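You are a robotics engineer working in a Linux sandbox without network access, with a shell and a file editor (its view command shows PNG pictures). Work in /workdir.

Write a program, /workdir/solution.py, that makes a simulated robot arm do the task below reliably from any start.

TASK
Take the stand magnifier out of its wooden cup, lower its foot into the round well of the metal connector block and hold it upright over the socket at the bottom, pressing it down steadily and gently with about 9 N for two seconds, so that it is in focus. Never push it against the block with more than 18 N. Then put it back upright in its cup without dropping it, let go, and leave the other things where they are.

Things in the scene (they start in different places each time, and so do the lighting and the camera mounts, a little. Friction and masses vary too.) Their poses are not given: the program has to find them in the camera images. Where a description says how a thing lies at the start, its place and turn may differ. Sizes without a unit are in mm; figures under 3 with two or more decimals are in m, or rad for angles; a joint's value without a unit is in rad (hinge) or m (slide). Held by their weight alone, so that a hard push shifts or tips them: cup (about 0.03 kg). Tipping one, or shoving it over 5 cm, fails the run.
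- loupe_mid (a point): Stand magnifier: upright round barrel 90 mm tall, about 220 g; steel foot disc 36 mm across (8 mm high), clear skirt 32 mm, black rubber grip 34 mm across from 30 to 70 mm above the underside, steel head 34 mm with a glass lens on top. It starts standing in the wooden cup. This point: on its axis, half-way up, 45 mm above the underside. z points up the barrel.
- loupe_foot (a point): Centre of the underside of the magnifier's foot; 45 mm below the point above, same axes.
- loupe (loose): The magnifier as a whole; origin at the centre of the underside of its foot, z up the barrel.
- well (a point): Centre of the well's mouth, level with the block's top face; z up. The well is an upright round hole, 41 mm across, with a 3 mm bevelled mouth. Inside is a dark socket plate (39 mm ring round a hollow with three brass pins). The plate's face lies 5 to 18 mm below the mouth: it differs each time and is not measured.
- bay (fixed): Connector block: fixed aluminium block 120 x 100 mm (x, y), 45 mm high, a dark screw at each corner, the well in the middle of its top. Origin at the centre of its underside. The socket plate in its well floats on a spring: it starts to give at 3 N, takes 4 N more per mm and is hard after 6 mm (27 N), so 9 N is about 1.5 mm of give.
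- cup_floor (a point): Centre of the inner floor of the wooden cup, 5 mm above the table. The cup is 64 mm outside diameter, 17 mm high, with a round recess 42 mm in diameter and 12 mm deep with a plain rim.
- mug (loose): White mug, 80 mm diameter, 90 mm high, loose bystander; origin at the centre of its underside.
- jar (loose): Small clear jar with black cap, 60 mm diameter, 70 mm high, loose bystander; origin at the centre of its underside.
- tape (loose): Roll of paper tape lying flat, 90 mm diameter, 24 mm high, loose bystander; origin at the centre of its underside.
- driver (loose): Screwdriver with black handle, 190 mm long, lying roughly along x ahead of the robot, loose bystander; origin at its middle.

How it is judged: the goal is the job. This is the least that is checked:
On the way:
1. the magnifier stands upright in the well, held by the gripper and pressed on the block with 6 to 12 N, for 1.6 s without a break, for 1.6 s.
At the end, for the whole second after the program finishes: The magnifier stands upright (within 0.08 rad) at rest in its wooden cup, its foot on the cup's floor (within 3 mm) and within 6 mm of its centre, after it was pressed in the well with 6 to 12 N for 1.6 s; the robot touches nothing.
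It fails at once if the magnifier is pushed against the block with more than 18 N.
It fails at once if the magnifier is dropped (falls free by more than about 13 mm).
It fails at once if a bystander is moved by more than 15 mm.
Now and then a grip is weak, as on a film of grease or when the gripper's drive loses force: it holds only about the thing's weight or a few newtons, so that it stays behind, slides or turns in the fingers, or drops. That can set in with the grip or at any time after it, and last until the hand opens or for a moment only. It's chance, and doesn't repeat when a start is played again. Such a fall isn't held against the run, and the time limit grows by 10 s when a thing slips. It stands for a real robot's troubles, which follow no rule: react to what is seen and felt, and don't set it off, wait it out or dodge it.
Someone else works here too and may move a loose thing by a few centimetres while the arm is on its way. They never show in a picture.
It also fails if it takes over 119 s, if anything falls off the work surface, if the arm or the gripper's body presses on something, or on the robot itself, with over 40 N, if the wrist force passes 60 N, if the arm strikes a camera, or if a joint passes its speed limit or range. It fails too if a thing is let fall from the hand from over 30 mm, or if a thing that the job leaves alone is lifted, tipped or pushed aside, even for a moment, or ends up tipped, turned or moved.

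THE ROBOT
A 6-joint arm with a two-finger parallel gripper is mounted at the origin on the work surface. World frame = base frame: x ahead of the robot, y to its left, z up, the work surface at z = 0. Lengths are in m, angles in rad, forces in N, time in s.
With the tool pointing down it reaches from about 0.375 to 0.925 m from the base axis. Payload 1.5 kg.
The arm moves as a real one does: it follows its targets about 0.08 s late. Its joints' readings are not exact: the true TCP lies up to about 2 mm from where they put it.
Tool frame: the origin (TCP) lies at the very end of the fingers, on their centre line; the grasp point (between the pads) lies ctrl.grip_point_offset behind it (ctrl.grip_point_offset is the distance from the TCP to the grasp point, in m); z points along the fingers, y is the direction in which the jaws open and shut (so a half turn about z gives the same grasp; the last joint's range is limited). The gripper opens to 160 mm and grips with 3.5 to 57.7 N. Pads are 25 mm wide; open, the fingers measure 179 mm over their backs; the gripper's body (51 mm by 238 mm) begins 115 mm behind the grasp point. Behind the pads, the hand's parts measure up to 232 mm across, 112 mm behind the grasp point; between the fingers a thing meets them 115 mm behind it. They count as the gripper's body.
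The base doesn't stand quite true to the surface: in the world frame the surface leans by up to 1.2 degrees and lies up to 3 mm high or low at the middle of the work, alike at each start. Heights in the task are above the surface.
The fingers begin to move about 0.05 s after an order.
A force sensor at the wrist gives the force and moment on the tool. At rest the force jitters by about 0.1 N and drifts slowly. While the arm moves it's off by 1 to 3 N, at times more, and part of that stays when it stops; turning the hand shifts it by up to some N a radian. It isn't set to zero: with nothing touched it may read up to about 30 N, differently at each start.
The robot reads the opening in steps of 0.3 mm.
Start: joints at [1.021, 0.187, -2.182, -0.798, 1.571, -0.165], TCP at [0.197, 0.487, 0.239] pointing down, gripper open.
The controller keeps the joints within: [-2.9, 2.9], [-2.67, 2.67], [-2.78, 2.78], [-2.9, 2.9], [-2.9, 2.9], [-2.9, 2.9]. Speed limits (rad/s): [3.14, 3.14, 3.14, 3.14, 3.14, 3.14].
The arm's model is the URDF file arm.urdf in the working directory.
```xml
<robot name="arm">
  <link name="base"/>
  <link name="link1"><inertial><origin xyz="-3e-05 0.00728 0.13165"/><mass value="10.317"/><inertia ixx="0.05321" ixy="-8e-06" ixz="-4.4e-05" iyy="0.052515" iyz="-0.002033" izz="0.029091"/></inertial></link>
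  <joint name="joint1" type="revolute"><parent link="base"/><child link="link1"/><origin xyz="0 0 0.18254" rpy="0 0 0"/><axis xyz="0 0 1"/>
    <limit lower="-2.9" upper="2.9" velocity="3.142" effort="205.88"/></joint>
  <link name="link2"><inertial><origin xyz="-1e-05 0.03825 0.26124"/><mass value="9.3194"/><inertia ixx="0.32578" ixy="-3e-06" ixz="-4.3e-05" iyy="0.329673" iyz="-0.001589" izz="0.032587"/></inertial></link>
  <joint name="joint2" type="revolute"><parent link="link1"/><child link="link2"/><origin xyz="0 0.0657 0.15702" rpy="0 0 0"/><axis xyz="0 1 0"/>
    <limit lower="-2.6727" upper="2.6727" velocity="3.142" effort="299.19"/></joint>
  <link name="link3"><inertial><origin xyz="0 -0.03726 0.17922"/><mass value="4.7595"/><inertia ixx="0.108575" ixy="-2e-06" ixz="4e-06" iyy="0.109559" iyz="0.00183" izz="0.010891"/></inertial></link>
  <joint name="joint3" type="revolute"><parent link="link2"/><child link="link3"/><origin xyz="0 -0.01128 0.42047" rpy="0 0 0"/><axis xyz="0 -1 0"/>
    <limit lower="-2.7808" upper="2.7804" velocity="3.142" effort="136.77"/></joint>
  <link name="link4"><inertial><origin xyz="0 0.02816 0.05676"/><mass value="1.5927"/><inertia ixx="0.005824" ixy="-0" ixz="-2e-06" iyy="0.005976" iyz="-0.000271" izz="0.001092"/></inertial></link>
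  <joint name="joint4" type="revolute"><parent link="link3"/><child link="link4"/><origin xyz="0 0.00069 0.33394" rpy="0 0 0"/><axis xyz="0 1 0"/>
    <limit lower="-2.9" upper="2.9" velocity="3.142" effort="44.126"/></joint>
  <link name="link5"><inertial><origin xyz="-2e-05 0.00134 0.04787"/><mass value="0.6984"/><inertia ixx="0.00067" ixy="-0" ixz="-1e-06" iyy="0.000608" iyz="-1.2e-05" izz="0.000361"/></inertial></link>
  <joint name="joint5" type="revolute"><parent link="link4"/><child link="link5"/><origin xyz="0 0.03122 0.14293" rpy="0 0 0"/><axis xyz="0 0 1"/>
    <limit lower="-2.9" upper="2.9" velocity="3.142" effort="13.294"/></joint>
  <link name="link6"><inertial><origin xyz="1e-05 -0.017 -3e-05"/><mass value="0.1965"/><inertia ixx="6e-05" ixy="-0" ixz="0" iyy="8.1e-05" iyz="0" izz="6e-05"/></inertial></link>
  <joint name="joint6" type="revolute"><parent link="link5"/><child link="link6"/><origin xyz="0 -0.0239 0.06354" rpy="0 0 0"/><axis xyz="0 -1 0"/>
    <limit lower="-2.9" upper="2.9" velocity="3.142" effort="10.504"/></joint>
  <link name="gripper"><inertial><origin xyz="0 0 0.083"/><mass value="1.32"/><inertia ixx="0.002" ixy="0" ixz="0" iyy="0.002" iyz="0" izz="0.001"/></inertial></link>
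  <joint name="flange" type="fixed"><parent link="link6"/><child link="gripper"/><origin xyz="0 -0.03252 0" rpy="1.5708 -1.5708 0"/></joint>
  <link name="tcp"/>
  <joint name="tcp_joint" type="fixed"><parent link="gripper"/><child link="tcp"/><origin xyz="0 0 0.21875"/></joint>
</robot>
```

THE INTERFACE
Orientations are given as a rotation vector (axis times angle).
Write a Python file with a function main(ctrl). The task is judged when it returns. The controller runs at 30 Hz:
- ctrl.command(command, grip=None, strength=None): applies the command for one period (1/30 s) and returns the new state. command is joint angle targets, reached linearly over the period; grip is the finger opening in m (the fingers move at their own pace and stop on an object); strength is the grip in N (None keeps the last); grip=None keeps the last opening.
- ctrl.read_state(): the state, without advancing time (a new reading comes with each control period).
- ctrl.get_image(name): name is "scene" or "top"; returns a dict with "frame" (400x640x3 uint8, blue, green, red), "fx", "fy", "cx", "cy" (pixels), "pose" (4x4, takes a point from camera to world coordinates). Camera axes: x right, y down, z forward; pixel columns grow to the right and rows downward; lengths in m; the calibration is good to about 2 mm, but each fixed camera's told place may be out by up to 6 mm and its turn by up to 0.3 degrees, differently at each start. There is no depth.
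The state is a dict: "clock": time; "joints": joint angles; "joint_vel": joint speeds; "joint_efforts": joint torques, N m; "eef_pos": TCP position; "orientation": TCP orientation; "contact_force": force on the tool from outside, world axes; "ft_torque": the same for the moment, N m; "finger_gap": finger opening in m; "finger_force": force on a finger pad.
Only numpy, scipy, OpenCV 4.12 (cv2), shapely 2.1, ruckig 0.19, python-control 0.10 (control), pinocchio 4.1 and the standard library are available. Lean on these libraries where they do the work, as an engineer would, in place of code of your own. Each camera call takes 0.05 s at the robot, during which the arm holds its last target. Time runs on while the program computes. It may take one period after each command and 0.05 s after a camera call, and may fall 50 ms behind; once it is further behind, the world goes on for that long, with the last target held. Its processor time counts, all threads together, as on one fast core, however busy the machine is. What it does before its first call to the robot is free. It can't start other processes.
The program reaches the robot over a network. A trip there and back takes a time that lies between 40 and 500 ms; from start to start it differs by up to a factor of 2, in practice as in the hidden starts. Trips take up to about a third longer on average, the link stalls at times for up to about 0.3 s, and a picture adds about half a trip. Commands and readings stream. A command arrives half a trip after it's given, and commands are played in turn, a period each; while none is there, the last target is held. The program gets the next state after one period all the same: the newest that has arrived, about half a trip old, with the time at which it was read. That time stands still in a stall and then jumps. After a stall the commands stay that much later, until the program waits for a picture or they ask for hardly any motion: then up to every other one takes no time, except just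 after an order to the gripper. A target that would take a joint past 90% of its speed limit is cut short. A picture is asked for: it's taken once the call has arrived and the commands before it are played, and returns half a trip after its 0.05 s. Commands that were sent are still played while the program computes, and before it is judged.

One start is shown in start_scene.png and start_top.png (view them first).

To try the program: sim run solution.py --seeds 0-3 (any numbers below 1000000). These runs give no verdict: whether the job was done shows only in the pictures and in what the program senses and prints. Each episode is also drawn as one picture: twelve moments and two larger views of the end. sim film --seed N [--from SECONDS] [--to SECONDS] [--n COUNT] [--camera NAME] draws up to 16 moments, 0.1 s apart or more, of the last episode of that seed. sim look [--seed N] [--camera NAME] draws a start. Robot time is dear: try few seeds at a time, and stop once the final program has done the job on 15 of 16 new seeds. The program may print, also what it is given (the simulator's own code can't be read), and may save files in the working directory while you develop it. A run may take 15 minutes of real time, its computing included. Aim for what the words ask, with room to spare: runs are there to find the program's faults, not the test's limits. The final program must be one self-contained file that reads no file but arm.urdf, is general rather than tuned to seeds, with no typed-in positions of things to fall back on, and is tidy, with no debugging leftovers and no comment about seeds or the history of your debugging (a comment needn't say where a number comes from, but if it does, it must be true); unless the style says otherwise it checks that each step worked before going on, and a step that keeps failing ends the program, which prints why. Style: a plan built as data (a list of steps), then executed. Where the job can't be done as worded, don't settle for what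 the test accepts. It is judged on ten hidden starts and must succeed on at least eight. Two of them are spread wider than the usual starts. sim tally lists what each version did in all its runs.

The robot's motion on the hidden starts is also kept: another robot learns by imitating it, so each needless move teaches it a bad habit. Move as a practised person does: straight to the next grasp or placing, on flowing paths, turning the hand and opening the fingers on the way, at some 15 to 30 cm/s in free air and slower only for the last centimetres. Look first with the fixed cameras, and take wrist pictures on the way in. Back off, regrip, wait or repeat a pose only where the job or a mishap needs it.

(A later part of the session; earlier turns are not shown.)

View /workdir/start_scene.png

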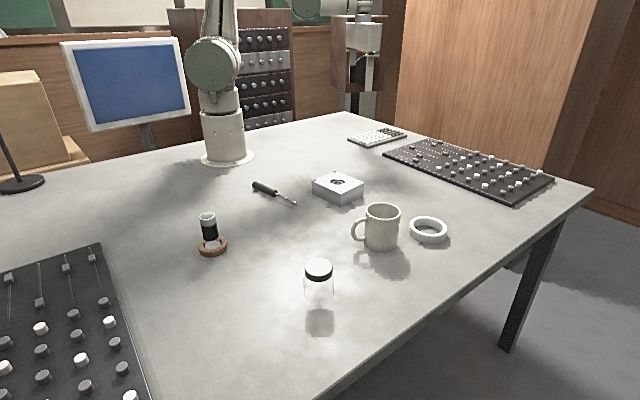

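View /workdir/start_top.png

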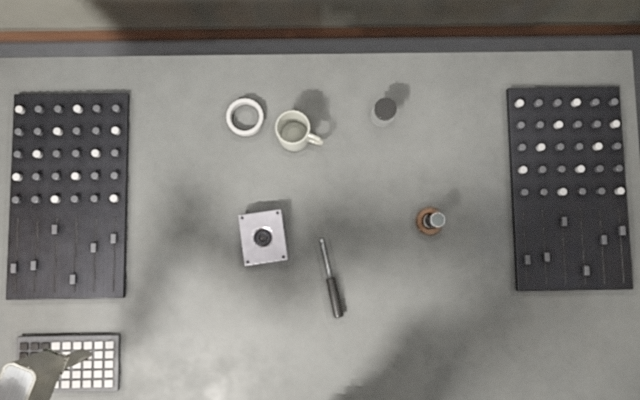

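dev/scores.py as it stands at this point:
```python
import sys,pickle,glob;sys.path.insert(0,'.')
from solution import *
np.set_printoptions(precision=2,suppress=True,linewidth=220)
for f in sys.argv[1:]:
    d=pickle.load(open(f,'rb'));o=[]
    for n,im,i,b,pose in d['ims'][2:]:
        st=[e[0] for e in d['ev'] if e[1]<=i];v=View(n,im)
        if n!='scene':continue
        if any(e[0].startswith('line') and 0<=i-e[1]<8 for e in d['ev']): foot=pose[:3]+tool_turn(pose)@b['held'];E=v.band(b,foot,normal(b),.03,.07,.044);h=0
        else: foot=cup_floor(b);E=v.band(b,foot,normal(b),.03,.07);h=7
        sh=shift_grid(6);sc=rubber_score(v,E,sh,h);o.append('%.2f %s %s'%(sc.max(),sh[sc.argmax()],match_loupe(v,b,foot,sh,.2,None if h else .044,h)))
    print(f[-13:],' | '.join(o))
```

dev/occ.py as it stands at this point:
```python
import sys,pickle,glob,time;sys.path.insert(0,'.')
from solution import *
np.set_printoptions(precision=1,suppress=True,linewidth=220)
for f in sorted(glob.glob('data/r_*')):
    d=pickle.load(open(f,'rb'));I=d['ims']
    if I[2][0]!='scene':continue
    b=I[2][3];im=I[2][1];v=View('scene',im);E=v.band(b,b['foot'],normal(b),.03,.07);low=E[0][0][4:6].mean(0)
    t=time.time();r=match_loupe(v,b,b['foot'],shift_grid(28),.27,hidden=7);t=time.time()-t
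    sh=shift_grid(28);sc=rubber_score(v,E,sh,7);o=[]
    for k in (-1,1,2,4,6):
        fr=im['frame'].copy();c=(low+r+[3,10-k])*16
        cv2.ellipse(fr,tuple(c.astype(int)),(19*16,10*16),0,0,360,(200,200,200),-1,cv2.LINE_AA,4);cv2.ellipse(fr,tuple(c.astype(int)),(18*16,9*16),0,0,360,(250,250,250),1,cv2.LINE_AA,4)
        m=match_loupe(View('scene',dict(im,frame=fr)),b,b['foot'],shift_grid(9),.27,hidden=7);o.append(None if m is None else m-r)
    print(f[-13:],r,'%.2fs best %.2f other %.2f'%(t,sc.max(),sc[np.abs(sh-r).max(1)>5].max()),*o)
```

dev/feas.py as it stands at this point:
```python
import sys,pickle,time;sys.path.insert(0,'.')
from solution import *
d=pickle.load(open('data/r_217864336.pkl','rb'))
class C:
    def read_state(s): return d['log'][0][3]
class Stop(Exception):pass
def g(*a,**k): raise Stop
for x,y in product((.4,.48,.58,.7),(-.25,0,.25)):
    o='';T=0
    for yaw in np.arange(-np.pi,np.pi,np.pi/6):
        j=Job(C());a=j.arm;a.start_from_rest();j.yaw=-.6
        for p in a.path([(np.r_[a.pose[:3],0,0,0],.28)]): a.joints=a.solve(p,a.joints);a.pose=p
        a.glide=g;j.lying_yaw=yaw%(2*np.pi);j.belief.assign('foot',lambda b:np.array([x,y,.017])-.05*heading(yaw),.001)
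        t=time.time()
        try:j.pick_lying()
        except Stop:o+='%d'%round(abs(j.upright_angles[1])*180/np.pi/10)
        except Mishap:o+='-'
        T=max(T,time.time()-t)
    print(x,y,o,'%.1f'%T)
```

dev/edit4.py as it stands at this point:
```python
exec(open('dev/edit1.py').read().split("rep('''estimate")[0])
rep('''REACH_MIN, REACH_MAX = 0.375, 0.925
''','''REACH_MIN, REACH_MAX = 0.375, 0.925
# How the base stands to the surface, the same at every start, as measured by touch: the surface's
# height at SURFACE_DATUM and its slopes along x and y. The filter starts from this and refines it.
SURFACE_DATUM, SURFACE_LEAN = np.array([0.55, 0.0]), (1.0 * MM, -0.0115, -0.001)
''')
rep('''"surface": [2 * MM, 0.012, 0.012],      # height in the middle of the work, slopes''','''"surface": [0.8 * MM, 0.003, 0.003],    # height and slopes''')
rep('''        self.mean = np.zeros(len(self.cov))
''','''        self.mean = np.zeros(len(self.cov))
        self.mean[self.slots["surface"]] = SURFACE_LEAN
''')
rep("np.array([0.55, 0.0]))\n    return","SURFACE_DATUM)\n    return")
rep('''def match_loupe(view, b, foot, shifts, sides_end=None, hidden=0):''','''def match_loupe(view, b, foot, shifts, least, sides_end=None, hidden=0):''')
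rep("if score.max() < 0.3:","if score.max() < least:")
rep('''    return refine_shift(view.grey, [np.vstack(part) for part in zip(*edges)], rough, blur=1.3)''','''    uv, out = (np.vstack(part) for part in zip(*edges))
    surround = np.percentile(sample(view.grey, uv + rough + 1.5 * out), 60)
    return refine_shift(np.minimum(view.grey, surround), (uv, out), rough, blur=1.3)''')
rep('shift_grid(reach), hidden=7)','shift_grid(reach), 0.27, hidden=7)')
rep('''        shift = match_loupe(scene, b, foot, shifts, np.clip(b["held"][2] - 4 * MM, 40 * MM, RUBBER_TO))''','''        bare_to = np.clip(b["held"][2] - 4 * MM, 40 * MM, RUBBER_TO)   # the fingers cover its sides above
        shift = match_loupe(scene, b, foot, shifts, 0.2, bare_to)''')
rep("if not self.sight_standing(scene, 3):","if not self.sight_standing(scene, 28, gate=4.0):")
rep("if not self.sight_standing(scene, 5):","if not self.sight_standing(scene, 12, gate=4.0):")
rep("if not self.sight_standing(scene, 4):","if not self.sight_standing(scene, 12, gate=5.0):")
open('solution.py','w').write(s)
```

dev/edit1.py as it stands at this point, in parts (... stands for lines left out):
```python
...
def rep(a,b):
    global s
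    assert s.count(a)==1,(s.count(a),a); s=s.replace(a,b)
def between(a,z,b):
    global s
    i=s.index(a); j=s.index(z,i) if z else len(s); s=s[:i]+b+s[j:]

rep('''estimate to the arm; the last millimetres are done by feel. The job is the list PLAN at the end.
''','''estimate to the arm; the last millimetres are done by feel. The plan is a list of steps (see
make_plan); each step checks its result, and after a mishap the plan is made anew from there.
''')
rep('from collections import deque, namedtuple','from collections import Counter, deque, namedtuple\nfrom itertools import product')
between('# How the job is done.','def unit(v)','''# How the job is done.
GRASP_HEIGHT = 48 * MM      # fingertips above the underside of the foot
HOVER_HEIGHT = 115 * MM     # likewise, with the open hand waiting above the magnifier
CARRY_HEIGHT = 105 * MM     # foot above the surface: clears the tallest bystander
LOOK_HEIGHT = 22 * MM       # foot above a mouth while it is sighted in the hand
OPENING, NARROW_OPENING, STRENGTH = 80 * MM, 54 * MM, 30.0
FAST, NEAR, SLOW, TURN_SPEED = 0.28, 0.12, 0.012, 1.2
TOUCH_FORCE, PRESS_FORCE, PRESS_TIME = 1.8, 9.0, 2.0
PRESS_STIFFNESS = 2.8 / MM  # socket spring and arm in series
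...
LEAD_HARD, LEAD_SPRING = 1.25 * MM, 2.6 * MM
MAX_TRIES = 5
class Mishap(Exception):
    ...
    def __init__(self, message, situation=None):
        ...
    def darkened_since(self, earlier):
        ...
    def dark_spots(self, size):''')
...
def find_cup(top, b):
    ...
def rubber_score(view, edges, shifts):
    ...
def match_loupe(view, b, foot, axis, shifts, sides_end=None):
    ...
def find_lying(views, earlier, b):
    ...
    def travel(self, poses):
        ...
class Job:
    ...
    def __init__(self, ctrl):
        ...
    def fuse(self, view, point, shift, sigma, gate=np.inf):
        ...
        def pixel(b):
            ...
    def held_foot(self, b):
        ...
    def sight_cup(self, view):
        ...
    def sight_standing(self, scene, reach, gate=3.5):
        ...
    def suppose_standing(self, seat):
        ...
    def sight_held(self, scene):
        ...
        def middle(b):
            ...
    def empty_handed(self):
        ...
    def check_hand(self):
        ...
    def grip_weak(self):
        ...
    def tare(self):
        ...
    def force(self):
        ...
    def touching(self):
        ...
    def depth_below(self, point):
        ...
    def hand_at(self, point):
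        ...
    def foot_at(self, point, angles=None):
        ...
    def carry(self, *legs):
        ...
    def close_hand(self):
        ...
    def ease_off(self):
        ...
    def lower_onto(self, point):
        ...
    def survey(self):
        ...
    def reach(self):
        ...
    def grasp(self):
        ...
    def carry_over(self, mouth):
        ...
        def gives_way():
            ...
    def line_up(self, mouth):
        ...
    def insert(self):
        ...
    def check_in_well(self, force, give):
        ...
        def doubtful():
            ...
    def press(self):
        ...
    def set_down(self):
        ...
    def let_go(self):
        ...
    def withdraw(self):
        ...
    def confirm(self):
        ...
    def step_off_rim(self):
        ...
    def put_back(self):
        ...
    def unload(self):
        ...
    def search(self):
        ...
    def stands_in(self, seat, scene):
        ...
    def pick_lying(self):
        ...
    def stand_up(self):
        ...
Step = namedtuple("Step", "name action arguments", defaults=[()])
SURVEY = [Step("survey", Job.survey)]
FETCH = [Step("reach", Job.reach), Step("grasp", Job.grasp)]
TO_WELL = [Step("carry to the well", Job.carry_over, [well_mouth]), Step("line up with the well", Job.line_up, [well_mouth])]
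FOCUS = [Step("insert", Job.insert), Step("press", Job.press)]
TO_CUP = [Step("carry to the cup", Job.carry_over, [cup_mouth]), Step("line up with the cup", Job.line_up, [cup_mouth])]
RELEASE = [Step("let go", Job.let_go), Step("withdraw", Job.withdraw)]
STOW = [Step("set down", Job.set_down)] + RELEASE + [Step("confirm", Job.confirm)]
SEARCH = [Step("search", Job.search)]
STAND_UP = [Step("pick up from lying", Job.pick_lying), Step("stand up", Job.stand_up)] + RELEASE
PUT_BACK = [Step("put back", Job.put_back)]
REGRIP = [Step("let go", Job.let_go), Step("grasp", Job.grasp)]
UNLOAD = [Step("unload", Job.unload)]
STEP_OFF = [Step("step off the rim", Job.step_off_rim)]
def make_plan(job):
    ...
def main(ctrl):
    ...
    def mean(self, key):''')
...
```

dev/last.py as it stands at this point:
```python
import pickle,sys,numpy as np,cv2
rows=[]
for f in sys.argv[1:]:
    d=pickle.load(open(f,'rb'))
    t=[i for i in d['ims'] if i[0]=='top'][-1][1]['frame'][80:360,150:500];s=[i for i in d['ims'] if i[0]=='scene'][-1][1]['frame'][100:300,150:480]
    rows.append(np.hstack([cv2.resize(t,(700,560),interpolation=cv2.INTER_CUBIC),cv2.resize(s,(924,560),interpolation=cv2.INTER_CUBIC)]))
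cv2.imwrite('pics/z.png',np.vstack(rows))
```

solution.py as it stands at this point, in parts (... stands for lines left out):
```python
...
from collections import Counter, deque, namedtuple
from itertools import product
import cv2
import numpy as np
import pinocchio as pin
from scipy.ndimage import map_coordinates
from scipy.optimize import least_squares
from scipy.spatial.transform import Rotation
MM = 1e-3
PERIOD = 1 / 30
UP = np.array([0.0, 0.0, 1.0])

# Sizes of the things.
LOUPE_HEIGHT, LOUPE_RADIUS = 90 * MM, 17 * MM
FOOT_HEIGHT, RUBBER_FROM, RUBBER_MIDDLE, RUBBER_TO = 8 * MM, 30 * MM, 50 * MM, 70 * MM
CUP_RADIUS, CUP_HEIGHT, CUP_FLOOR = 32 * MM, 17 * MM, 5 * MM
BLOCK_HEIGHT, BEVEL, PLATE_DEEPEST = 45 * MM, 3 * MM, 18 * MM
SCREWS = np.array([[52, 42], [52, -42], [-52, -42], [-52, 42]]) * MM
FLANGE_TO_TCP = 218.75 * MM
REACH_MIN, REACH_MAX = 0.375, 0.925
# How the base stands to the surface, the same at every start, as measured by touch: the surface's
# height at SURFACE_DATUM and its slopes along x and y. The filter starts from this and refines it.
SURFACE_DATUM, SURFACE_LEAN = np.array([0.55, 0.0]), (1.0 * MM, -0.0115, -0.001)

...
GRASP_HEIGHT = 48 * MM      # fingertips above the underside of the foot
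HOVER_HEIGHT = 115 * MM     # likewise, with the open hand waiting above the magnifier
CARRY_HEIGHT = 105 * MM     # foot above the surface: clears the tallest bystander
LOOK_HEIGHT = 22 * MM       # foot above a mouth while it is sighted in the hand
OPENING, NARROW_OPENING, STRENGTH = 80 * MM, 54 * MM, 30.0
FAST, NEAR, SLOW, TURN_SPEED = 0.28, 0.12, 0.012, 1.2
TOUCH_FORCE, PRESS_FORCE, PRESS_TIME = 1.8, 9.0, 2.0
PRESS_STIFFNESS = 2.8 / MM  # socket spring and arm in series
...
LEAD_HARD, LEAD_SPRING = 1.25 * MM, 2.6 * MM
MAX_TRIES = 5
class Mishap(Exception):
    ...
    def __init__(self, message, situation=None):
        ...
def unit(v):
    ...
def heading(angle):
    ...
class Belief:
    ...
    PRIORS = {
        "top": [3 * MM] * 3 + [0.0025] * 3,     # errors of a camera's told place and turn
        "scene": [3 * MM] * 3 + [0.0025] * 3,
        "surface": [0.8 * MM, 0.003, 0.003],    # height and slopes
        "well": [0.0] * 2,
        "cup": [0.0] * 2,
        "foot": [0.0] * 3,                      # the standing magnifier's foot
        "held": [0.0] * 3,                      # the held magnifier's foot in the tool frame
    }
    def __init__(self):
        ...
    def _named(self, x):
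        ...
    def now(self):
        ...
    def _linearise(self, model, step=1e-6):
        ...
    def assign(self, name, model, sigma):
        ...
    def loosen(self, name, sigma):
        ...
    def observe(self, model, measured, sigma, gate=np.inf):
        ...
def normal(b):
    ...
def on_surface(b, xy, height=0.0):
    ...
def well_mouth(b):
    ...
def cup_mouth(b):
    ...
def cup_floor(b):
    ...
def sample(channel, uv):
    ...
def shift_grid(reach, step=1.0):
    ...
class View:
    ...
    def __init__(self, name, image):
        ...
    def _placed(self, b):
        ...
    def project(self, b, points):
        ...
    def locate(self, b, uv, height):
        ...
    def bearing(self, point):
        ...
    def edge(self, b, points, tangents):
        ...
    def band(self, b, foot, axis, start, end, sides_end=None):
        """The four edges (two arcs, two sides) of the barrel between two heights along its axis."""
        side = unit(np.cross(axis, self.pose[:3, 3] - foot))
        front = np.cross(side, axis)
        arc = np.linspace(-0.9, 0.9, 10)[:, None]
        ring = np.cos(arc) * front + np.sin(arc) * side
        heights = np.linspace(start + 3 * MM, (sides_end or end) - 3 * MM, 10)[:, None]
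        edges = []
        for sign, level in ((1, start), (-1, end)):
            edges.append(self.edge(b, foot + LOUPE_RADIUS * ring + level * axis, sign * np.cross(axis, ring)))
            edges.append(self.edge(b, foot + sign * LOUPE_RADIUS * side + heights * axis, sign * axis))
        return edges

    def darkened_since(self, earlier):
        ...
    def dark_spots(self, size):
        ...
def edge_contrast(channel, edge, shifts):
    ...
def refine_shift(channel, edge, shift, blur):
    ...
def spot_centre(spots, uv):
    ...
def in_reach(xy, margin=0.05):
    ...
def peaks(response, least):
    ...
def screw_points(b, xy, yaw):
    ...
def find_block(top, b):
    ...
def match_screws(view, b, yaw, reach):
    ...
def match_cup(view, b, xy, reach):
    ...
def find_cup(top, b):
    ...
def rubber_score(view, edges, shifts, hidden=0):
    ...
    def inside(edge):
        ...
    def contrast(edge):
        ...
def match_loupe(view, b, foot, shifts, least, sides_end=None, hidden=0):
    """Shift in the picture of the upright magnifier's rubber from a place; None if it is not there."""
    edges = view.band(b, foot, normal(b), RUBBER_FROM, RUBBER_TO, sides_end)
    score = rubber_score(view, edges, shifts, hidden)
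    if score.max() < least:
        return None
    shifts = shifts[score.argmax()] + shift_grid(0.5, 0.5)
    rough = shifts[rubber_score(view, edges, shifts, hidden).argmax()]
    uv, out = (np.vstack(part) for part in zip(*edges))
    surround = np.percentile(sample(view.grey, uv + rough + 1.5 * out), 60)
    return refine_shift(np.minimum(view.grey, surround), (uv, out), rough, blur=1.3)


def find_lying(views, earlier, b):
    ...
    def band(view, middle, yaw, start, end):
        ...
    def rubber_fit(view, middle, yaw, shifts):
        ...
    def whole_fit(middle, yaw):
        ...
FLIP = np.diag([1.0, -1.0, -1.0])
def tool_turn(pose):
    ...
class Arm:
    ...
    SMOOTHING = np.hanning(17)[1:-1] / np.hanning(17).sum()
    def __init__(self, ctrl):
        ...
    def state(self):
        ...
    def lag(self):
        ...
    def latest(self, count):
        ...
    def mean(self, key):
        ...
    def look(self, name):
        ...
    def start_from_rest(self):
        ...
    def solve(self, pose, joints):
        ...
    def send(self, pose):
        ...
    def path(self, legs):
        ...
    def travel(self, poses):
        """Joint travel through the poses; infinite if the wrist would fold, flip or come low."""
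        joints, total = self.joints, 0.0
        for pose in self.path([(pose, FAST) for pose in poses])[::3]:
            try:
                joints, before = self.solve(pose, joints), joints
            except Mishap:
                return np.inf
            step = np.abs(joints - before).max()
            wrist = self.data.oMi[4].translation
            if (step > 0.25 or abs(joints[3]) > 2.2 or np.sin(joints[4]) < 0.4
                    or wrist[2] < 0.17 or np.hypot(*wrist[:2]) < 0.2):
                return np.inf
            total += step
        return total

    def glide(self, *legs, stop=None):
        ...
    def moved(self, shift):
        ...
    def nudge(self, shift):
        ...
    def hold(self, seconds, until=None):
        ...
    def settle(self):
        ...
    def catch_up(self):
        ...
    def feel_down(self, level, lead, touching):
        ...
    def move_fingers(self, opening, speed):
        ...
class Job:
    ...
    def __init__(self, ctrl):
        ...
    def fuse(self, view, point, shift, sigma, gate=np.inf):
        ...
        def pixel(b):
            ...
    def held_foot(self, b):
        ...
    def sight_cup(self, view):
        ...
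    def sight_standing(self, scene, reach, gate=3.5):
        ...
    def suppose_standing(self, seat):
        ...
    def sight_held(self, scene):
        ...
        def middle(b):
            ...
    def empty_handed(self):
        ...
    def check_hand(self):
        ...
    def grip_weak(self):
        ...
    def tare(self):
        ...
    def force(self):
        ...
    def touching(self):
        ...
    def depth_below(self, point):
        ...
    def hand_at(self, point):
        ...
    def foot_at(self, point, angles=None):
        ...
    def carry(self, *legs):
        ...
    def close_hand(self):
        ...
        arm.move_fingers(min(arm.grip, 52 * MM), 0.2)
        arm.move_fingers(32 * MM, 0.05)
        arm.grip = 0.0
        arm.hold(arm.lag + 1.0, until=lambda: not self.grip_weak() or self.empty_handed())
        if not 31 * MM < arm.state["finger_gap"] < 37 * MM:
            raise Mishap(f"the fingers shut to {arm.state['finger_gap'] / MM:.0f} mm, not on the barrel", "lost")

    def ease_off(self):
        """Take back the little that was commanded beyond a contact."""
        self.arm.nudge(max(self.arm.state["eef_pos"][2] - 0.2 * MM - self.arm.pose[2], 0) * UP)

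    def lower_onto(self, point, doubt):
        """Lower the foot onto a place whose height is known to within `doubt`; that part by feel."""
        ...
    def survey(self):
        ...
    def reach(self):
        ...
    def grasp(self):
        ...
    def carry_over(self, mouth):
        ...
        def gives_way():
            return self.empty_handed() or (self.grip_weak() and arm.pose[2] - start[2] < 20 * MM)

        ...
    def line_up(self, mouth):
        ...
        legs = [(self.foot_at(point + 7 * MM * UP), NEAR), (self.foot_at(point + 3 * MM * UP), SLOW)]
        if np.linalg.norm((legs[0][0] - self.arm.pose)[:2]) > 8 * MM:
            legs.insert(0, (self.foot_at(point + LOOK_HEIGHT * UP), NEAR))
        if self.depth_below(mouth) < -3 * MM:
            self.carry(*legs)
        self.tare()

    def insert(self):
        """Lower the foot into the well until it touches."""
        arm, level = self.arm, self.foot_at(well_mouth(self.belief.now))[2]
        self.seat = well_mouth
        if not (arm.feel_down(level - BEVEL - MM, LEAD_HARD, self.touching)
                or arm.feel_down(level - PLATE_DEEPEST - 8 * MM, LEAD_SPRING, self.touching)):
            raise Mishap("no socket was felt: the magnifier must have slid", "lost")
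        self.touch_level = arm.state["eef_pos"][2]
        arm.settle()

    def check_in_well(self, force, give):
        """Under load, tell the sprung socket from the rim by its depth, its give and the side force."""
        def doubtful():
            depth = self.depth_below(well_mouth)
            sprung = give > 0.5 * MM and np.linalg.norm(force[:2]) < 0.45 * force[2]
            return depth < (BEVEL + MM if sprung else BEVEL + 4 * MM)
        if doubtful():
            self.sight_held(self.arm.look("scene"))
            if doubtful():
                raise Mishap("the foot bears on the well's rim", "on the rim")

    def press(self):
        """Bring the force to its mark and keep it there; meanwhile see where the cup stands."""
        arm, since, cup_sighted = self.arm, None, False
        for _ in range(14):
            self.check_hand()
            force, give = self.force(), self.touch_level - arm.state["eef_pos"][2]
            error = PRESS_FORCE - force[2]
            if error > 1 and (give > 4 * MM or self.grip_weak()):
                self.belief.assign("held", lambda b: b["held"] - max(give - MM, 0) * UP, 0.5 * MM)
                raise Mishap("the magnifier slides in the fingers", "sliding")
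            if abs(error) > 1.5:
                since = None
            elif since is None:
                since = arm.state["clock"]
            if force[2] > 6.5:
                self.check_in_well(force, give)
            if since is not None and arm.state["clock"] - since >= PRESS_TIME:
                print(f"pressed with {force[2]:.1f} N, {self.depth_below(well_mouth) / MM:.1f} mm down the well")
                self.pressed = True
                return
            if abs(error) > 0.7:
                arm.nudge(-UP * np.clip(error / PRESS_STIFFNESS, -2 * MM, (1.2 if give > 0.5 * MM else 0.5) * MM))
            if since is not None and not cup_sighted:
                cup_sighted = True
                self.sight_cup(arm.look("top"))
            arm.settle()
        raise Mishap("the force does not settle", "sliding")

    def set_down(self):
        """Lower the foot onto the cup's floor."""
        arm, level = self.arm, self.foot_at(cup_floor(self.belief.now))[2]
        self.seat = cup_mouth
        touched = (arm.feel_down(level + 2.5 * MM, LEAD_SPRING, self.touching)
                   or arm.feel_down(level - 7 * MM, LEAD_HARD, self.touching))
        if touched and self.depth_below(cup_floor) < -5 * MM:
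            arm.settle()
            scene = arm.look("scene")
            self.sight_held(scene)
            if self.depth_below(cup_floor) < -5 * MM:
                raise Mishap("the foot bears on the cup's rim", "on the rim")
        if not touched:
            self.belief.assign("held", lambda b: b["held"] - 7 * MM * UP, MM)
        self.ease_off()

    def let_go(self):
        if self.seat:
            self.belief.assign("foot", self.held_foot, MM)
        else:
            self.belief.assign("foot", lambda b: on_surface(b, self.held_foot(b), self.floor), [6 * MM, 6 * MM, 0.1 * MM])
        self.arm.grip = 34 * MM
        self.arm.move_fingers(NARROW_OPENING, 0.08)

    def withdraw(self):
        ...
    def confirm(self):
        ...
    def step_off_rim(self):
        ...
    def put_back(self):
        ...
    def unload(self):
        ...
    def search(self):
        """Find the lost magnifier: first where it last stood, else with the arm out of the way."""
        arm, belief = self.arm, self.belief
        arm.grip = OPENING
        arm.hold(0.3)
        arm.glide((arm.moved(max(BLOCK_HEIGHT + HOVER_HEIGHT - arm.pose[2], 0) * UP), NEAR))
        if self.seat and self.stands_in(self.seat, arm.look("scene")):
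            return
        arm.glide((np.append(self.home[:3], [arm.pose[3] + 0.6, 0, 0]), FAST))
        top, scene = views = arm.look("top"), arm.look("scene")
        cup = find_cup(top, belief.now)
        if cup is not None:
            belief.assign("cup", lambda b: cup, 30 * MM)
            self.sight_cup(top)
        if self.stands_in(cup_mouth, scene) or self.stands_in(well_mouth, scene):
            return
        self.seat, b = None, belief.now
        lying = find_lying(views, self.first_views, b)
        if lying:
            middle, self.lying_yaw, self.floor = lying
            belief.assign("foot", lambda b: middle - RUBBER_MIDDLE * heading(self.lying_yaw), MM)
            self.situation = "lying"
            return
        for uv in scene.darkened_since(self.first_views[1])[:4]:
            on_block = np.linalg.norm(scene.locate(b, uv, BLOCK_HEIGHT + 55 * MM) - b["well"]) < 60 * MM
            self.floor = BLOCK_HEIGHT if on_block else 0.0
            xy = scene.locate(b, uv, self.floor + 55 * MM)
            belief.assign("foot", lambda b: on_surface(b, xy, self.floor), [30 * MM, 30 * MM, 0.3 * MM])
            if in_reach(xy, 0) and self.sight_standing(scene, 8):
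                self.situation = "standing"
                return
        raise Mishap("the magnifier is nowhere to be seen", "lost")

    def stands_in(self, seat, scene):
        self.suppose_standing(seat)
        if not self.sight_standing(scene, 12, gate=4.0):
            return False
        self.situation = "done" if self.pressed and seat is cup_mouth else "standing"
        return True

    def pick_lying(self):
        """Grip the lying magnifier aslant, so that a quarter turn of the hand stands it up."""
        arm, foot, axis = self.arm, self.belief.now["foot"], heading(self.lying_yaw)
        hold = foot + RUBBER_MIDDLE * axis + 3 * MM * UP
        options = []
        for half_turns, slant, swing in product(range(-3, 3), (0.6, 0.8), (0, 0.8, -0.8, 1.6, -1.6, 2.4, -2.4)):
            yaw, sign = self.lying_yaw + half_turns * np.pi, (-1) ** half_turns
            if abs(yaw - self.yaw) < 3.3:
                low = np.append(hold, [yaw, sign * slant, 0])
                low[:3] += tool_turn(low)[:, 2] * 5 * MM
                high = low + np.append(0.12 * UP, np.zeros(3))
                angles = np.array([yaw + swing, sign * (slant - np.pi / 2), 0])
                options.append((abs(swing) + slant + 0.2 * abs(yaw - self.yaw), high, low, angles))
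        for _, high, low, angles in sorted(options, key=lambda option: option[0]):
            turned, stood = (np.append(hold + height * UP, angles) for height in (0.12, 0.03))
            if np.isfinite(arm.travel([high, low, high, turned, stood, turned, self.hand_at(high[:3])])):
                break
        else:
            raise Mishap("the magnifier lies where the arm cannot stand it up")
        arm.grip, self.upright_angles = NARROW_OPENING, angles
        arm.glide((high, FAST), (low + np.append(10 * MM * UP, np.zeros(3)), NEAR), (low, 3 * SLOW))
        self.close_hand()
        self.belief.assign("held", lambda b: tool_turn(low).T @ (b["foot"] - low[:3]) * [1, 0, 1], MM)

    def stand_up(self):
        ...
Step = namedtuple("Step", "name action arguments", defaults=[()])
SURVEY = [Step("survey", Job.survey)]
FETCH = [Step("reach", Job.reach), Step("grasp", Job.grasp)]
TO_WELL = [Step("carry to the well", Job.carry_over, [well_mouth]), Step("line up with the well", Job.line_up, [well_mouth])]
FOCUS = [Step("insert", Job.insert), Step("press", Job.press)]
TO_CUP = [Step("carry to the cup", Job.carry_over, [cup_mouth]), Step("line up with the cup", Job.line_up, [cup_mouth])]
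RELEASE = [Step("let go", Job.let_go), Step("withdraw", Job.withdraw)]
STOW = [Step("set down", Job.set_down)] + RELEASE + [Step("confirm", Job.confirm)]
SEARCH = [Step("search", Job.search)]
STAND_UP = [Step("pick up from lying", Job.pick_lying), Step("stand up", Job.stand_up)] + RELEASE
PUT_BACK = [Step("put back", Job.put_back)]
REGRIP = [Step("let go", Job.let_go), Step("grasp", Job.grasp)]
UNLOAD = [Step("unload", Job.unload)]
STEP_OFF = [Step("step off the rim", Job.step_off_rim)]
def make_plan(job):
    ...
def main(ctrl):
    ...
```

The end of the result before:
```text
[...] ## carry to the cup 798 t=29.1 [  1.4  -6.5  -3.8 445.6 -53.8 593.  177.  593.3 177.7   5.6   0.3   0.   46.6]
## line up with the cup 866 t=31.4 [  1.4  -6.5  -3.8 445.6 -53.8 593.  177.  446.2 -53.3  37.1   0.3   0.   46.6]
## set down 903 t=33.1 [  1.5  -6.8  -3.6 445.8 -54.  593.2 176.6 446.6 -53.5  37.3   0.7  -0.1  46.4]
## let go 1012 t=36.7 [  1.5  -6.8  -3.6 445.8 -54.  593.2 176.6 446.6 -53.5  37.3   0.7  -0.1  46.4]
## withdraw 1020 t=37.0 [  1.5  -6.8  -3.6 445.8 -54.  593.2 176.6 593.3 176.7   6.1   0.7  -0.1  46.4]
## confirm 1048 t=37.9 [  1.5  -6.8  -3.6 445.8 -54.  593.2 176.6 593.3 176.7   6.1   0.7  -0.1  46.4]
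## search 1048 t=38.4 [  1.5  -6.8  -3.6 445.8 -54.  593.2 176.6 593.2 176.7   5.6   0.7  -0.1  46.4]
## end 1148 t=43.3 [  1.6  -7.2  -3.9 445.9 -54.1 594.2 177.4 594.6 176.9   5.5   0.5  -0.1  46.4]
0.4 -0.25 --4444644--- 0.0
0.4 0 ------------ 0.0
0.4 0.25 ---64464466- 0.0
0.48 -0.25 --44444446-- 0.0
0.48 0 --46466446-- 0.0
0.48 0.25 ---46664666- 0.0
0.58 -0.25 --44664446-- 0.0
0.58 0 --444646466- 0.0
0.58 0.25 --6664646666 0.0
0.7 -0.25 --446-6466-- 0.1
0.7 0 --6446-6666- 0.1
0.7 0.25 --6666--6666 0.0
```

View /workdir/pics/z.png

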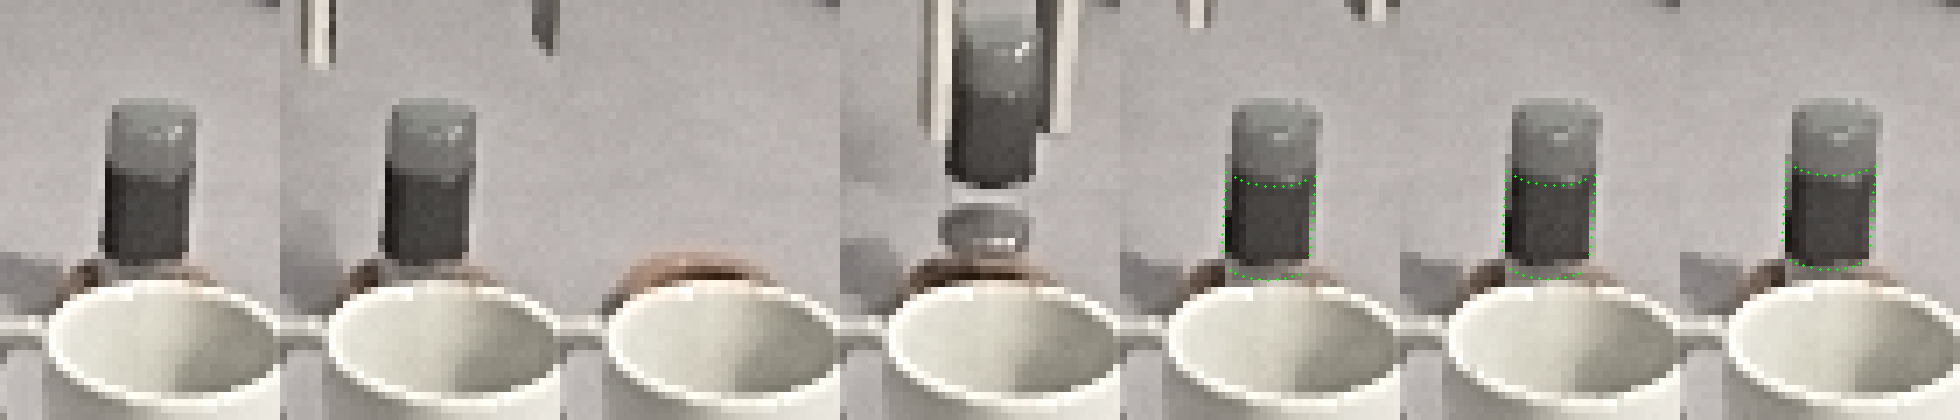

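```bash
cd /workdir; cat > dev/edit5.py <<'E'
exec(open('dev/edit1.py').read().split("rep('''estimate")[0])
rep('''    surround = np.percentile(sample(view.grey, uv + rough + 1.5 * out), 60)
    return refine_shift(np.minimum(view.grey, surround), (uv, out), rough, blur=1.3)''','''    # Clipping at the head's brightness keeps brighter things nearby from attracting the edges.
    outside = sample(view.grey, uv + rough + 2 * out).reshape(len(edges), -1)
    clipped = np.minimum(view.grey, min(np.median(outside[2]), np.percentile(outside, 60)))
    return refine_shift(clipped, (uv, out), rough, blur=1.3)''')
rep('''"""The four edges (two arcs, two sides) of the barrel between two heights along its axis."""''','''"""Edges of the barrel between two heights along its axis: lower arc, side, upper arc, side."""''')
rep("wrist[2] < 0.17 or np.hypot(*wrist[:2]) < 0.2","wrist[2] < 0.13 or np.hypot(*wrist[:2]) < 0.17")
rep("(0.6, 0.8), (0, 0.8","(0.6, 0.8, 0.45), (0, 0.8")
rep("abs(swing) + slant + 0.2","abs(swing) + 8 * abs(slant - 0.65) + 0.2")
rep('''            return self.empty_handed() or (self.grip_weak() and arm.pose[2] - start[2] < 20 * MM)''','''            return self.empty_handed() or (self.grip_weak() and np.linalg.norm((arm.pose - start)[:3]) < 20 * MM)''')
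between('    def insert(self','    def check_in_well','''    def insert(self):
        """Lower the foot into the well until it touches."""
        level = self.foot_at(well_mouth(self.belief.now))[2]
        self.seat = well_mouth
        if not (self.feel_for_contact(level - BEVEL - MM, LEAD_HARD)
                or self.feel_for_contact(level - PLATE_DEEPEST - 8 * MM, LEAD_SPRING)):
            raise Mishap("no socket was felt: the magnifier must have slid", "lost")

''')
rep('''    def ease_off(self):''','''    def feel_for_contact(self, level, lead):
        """Creep down to a level. True if the foot meets something and still bears on it at rest."""
        while self.arm.feel_down(level, lead, self.touching):
            self.touch_level = self.arm.state["eef_pos"][2]
            self.arm.settle()
            if self.touching():
                return True
        return False

    def ease_off(self):''')
between('    def press(self','    def let_go','''    def press(self):
        """Bring the force to its mark and keep it there; meanwhile see where the cup stands."""
        arm, until, cup_sighted = self.arm, None, False
        for _ in range(14):
            self.check_hand()
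            force, give = self.force(), self.touch_level - arm.state["eef_pos"][2]
            error = PRESS_FORCE - force[2]
            if error > 1 and (give > 4 * MM or self.grip_weak()):
                self.belief.assign("held", lambda b: b["held"] - max(give - MM, 0) * UP, 0.5 * MM)
                raise Mishap("the magnifier slides in the fingers", "sliding")
            if force[2] > 6.5:
                self.check_in_well(force, give)
            if abs(error) > 1.5:
                until = None
            elif until is None:
                until = arm.readings[0]["clock"] + PRESS_TIME
            elif arm.state["clock"] >= until:
                print(f"pressed with {force[2]:.1f} N, {self.depth_below(well_mouth) / MM:.1f} mm down the well")
                self.belief.loosen("held", max(give - SPRING_GIVE, 0) * UP)
                self.pressed = True
                return
            if abs(error) > 0.8:
                most = 1.2 * MM if give > 0.5 * MM else 0.5 * MM    # less on what may be hard
                arm.nudge(-UP * np.clip(error / PRESS_STIFFNESS, -2 * MM, most))
                arm.settle()
            elif cup_sighted:
                arm.hold(max(until - arm.state["clock"], 0.1))
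            if until is not None and not cup_sighted:
                cup_sighted = True
                self.sight_cup(arm.look("top"))
        raise Mishap("the force does not settle", "sliding")

    def set_down(self):
        """Lower the foot onto the cup's floor."""
        arm, level = self.arm, self.foot_at(cup_floor(self.belief.now))[2]
        self.seat = cup_mouth
        if self.feel_for_contact(level + 2.5 * MM, LEAD_SPRING):
            self.sight_held(arm.look("scene"))
            if self.depth_below(cup_floor) < -6 * MM:
                raise Mishap("the foot bears on the cup's rim", "on the rim")
        elif not arm.feel_down(level - 7 * MM, LEAD_HARD, self.touching):
            print("no floor was felt: the magnifier must have slid onto it")
        self.ease_off()

''')
rep('''        if self.seat:
            self.belief.assign("foot", self.held_foot, MM)''','''        if self.seat:
            self.belief.assign("foot", self.held_foot, 0.5 * MM)''')
rep('''SCREWS = np.array''','''SPRING_GIVE = 1.5 * MM      # of the socket plate under PRESS_FORCE
SCREWS = np.array''')
rep('''        if self.seat and self.stands_in(self.seat, arm.look("scene")):
            return''','''        if self.stands_seated(arm.look("scene")):
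            return''')
rep('''        if self.stands_in(cup_mouth, scene) or self.stands_in(well_mouth, scene):''','''        if self.stands_seated(scene):''')
rep('''"""Find the lost magnifier: first where it last stood, else with the arm out of the way."""''','''"""Find the lost magnifier: first in the cup and the well, else with the arm out of the way."""''')
between('    def stands_in(self','    def pick_lying','''    def stands_seated(self, scene):
        """True if the magnifier is seen standing in the cup or in the well."""
        for seat in (cup_mouth, well_mouth):
            self.suppose_standing(seat)
            if self.sight_standing(scene, 12, gate=4.0):
                self.situation = "done" if self.pressed and seat is cup_mouth else "standing"
                return True
        return False

''')
open('solution.py','w').write(s)
E
python dev/edit5.py; python dev/scores.py data/r_217864336.pkl data/r_217919309.pkl; python dev/replay.py | head -9; python dev/occ.py; python dev/feas.py
cat > dev/misc.py <<'E'
import sys,pickle,glob;sys.path.insert(0,'.')
from solution import *
np.set_printoptions(precision=1,suppress=True,linewidth=220)
o=[]
for f in sorted(glob.glob('data/r_*')):
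    d=pickle.load(open(f,'rb'));L=d['log'];F=np.array([l[3]['contact_force'][2] for l in L]);r=[]
    for e,n in zip(d['ev'],d['ev'][1:]):
        if e[0] in('insert','set down') and n[1]-e[1]>80: x=F[e[1]:n[1]-45]-F[e[1]-8:e[1]].mean(); r.append('%.1f..%.1f'%(x.min(),x.max()))
    print(f[-13:],r)
    T=[i for i in d['ims'] if i[0]=='top']
    if len(T)>1: a,z=(cv2.cvtColor(t[1]['frame'],cv2.COLOR_BGR2GRAY)[60:360,150:490] for t in (T[0],T[1])); o.append(np.dstack([a,z,z]))
o+=[o[0]*0]*(-len(o)%5);cv2.imwrite('pics/z.png',np.vstack([np.hstack(o[i:i+5]) for i in range(0,len(o),5)]))
class C:
    def read_state(s): return L[0][3]
for z in(.05,.1,.16,.22):
    a=Arm(C());a.start_from_rest();a.send=None
    q=a.joints
    for p in a.path([(np.r_[.5,0,z,-.6,0,0],.2)]): q=a.solve(p,q)
    for r in np.arange(.5,.2,-.005):
        try:q=a.solve(np.r_[r,0,z,-.6,0,0],q)
        except Mishap: print(z,r);break
E
python dev/misc.py
```

View /workdir/pics/z.png

```text
217864336.pkl 0.62 [0. 0.] [-0.22  0.04] | 0.46 [ 0. -1.] [ 0.3 -0.8] | 0.58 [0. 0.] [0.15 0.16] | 0.56 [0. 1.] [0.41 0.25] | 0.57 [0. 1.] [0.38 0.24] | 0.56 [0. 1.] [0.42 0.28]
217919309.pkl 0.53 [0. 0.] [-0.13  0.01] | 0.38 [ 0. -1.] [ 0.4  -0.89] | 0.61 [0. 3.] [0.09 2.52] | 0.52 [0. 0.] [0.18 0.25]
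7 [-0.2  1.6] [1.3 1.  0.8] [444.4 -54.3] [  1.2 -11.5  -0.8] [-0.4 -0.1 46.4]
8 [ 1.8 -1.8] [1.6 1.8 1.4] [399.2 369.1] [  0.9 -11.   -2.5] [-0.8  0.1 47. ]
9 [0.4 1.7] [1.2 1.  0.8] [470.4 -30. ] [ 1.2 -9.9  0. ] [-1.7 -0.2 48.3]
10 [-1.4  1.2] [1.3 1.3 1. ] [533.1 129.4] [  1.1 -11.7  -1.1] [ 1.2 -0.4 46.3]
11 [ 0.7 -0.9] [1.4 1.5 1.1] [403.7 294.2] [  1.  -11.2  -2.3] [ 1.3  0.4 45. ]
12 [ 1.  -0.1] [1.4 0.9 0.9] [ 419.9 -203.2] [  0.9 -10.6   0.8] [-0.4 -0.1 45.3]
13 [-0.1  0.3] [1.5 0.9 1. ] [ 427.9 -237.5] [  1.1 -10.9   0.1] [-1.1 -0.2 46.9]
14 [-0.5  0.6] [1.3 1.  1. ] [ 625.  -129.8] [  1.1 -11.5  -0.6] [ 1.3 -0.  48.7]
mean [0.2, 0.31] rms [0.95, 1.2] max 2.56
217153808.pkl [-0.  -0.1] 0.04s best 0.84 other 0.29 [-0. -0.] [ 0.  -0.4] [ 0.1 -0.4] [ 0.1 -0.4] [ 0.1 -0.3]
217160823.pkl [ 0.  -0.2] 0.04s best 1.16 other 0.35 [-0.  0.] [ 0.  -0.2] [ 0.  -0.3] [ 0.  -0.2] [ 0.7 -5.2]
217162803.pkl [-0.3  0.2] 0.04s best 1.02 other 0.26 [-0. -0.] [0.  0.1] [-0.   0.1] [-0.   0.1] [-0.   0.1]
217169056.pkl [-0.2 -0. ] 0.04s best 0.71 other 0.25 [ 0. -0.] [ 0.  -0.4] [ 0.  -0.5] [-0.  -0.4] [ 0.  -0.4]
217313820.pkl [0.  0.2] 0.04s best 1.00 other 0.31 [0. 0.] [-0.  -0.2] [0. 0.] [0. 0.] [0.  0.1]
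217314082.pkl [-0.1 -0.2] 0.04s best 0.82 other 0.30 [ 0. -0.] [ 0.  -0.5] [-0.  -0.4] [ 0.  -0.4] [-0.  -0.4]
217314637.pkl [-0.  -0.2] 0.04s best 0.81 other 0.32 [-0. -0.] [-0.  0.] [-0.  -0.1] [-0.1 -0.1] [-0.1 -0.1]
217647557.pkl [-0.1 -1.8] 0.04s best 0.63 other 0.20 [-0.  0.] [ 0.  -0.1] [ 0.  -0.1] [ 0. -0.] [-0.1 -0. ]
217686291.pkl [ 0.  -0.1] 0.04s best 0.73 other 0.24 [-0.  0.] [-0.  -0.5] [-0.  -0.3] [-0.  -0.2] [ 0.  -0.2]
217686754.pkl [-0.1 -0.1] 0.04s best 0.55 other 0.19 [-0.  -0.1] [-0.1 -0.6] [-0.1 -0.4] [-0.1 -0.4] [-0.  -0.4]
217702024.pkl [-0.2 -0.2] 0.04s best 1.36 other 0.44 [ 0. -0.] [-0.  -0.4] [ 0.  -0.5] [-0.  -0.4] [-0.  -0.5]
217864336.pkl [-0.2  0. ] 0.04s best 0.63 other 0.20 [0. 0.] [ 0.  -0.1] [ 0.  -0.1] [ 0. -0.] [-0.  -0.1]
217867790.pkl [-0.3 -0.1] 0.04s best 1.33 other 0.45 [ 0. -0.] [-0.1 -0.4] [-0.  -0.5] [-0.  -0.5] [-0.1 -0.6]
217871484.pkl [-0.1  0.1] 0.04s best 0.55 other 0.18 [-0.  -0.1] [-0.2 -0.7] [-0.1 -0.4] [-0.2 -0.5] [-0.1 -0.5]
217874230.pkl [-0.  -0.1] 0.04s best 0.73 other 0.24 [-0.  0.] [-0.  -0.5] [-0.  -0.3] [-0.  -0.2] [ 0.  -0.2]
217912277.pkl [-0.   0.1] 0.04s best 1.39 other 0.37 [-0.  0.] [-0.1 -0.4] [-0.  -0.2] [ 0.  -0.1] [ 0.1 -0.1]
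217919309.pkl [-0.1  0. ] 0.04s best 0.53 other 0.15 [ 0.  -0.1] [ 0.1 -0.6] [ 0.  -0.2] [ 0.  -0.1] [ 0.  -0.2]
217921662.pkl [-0.3 -0. ] 0.04s best 1.20 other 0.36 [-0. -0.] [ 0.  -0.4] [ 0.  -0.2] [-0.  -0.1] [-0.  -0.1]
217924493.pkl [-0.  -0.2] 0.04s best 0.56 other 0.18 [-0. -0.] [ 0.1 -0.4] [ 0.  -0.3] [ 0.  -0.2] [ 0.4 -3.9]
0.4 -0.25 -46466666--- 0.1
0.4 0 ---44---44-- 0.1
0.4 0.25 ---46666466- 0.1
0.48 -0.25 -644464466-- 0.1
0.48 0 --46466446-- 0.1
0.48 0.25 ---666646666 0.0
0.58 -0.25 -646646666-- 0.1
0.58 0 -6664666466- 0.1
0.58 0.25 --6664646666 0.0
0.7 -0.25 66666-666666 0.1
0.7 0 666646-66666 0.1
0.7 0.25 666664--6666 0.1
217153808.pkl []
217160823.pkl ['-0.2..0.3', '-0.2..0.4']
217162803.pkl ['-0.2..0.2', '-0.4..0.2']
217169056.pkl ['-0.3..0.3', '-0.3..0.3']
217309227.pkl []
217313820.pkl []
217314082.pkl []
217314637.pkl []
217647557.pkl []
217686291.pkl ['-0.1..0.5', '-0.3..0.2']
217686754.pkl ['-0.5..-0.0', '-0.4..0.3']
217702024.pkl ['0.3..0.8', '-0.3..0.4']
217864336.pkl ['-0.2..0.3', '0.1..0.5']
217867790.pkl ['0.3..0.8', '-0.2..0.4']
217871484.pkl ['-0.1..0.3', '0.0..0.8']
217874230.pkl ['-0.2..0.3', '0.2..0.8']
217912277.pkl ['-0.4..0.2', '-0.0..0.5']
217919309.pkl ['0.5..0.9', '-0.1..0.4']
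217921662.pkl ['0.3..0.9', '0.2..0.7']
217924493.pkl ['-0.2..0.3', '0.0..0.6']
0.05 0.3799999999999999
0.1 0.3749999999999999
0.16 0.34999999999999987
0.22 0.2749999999999998
```

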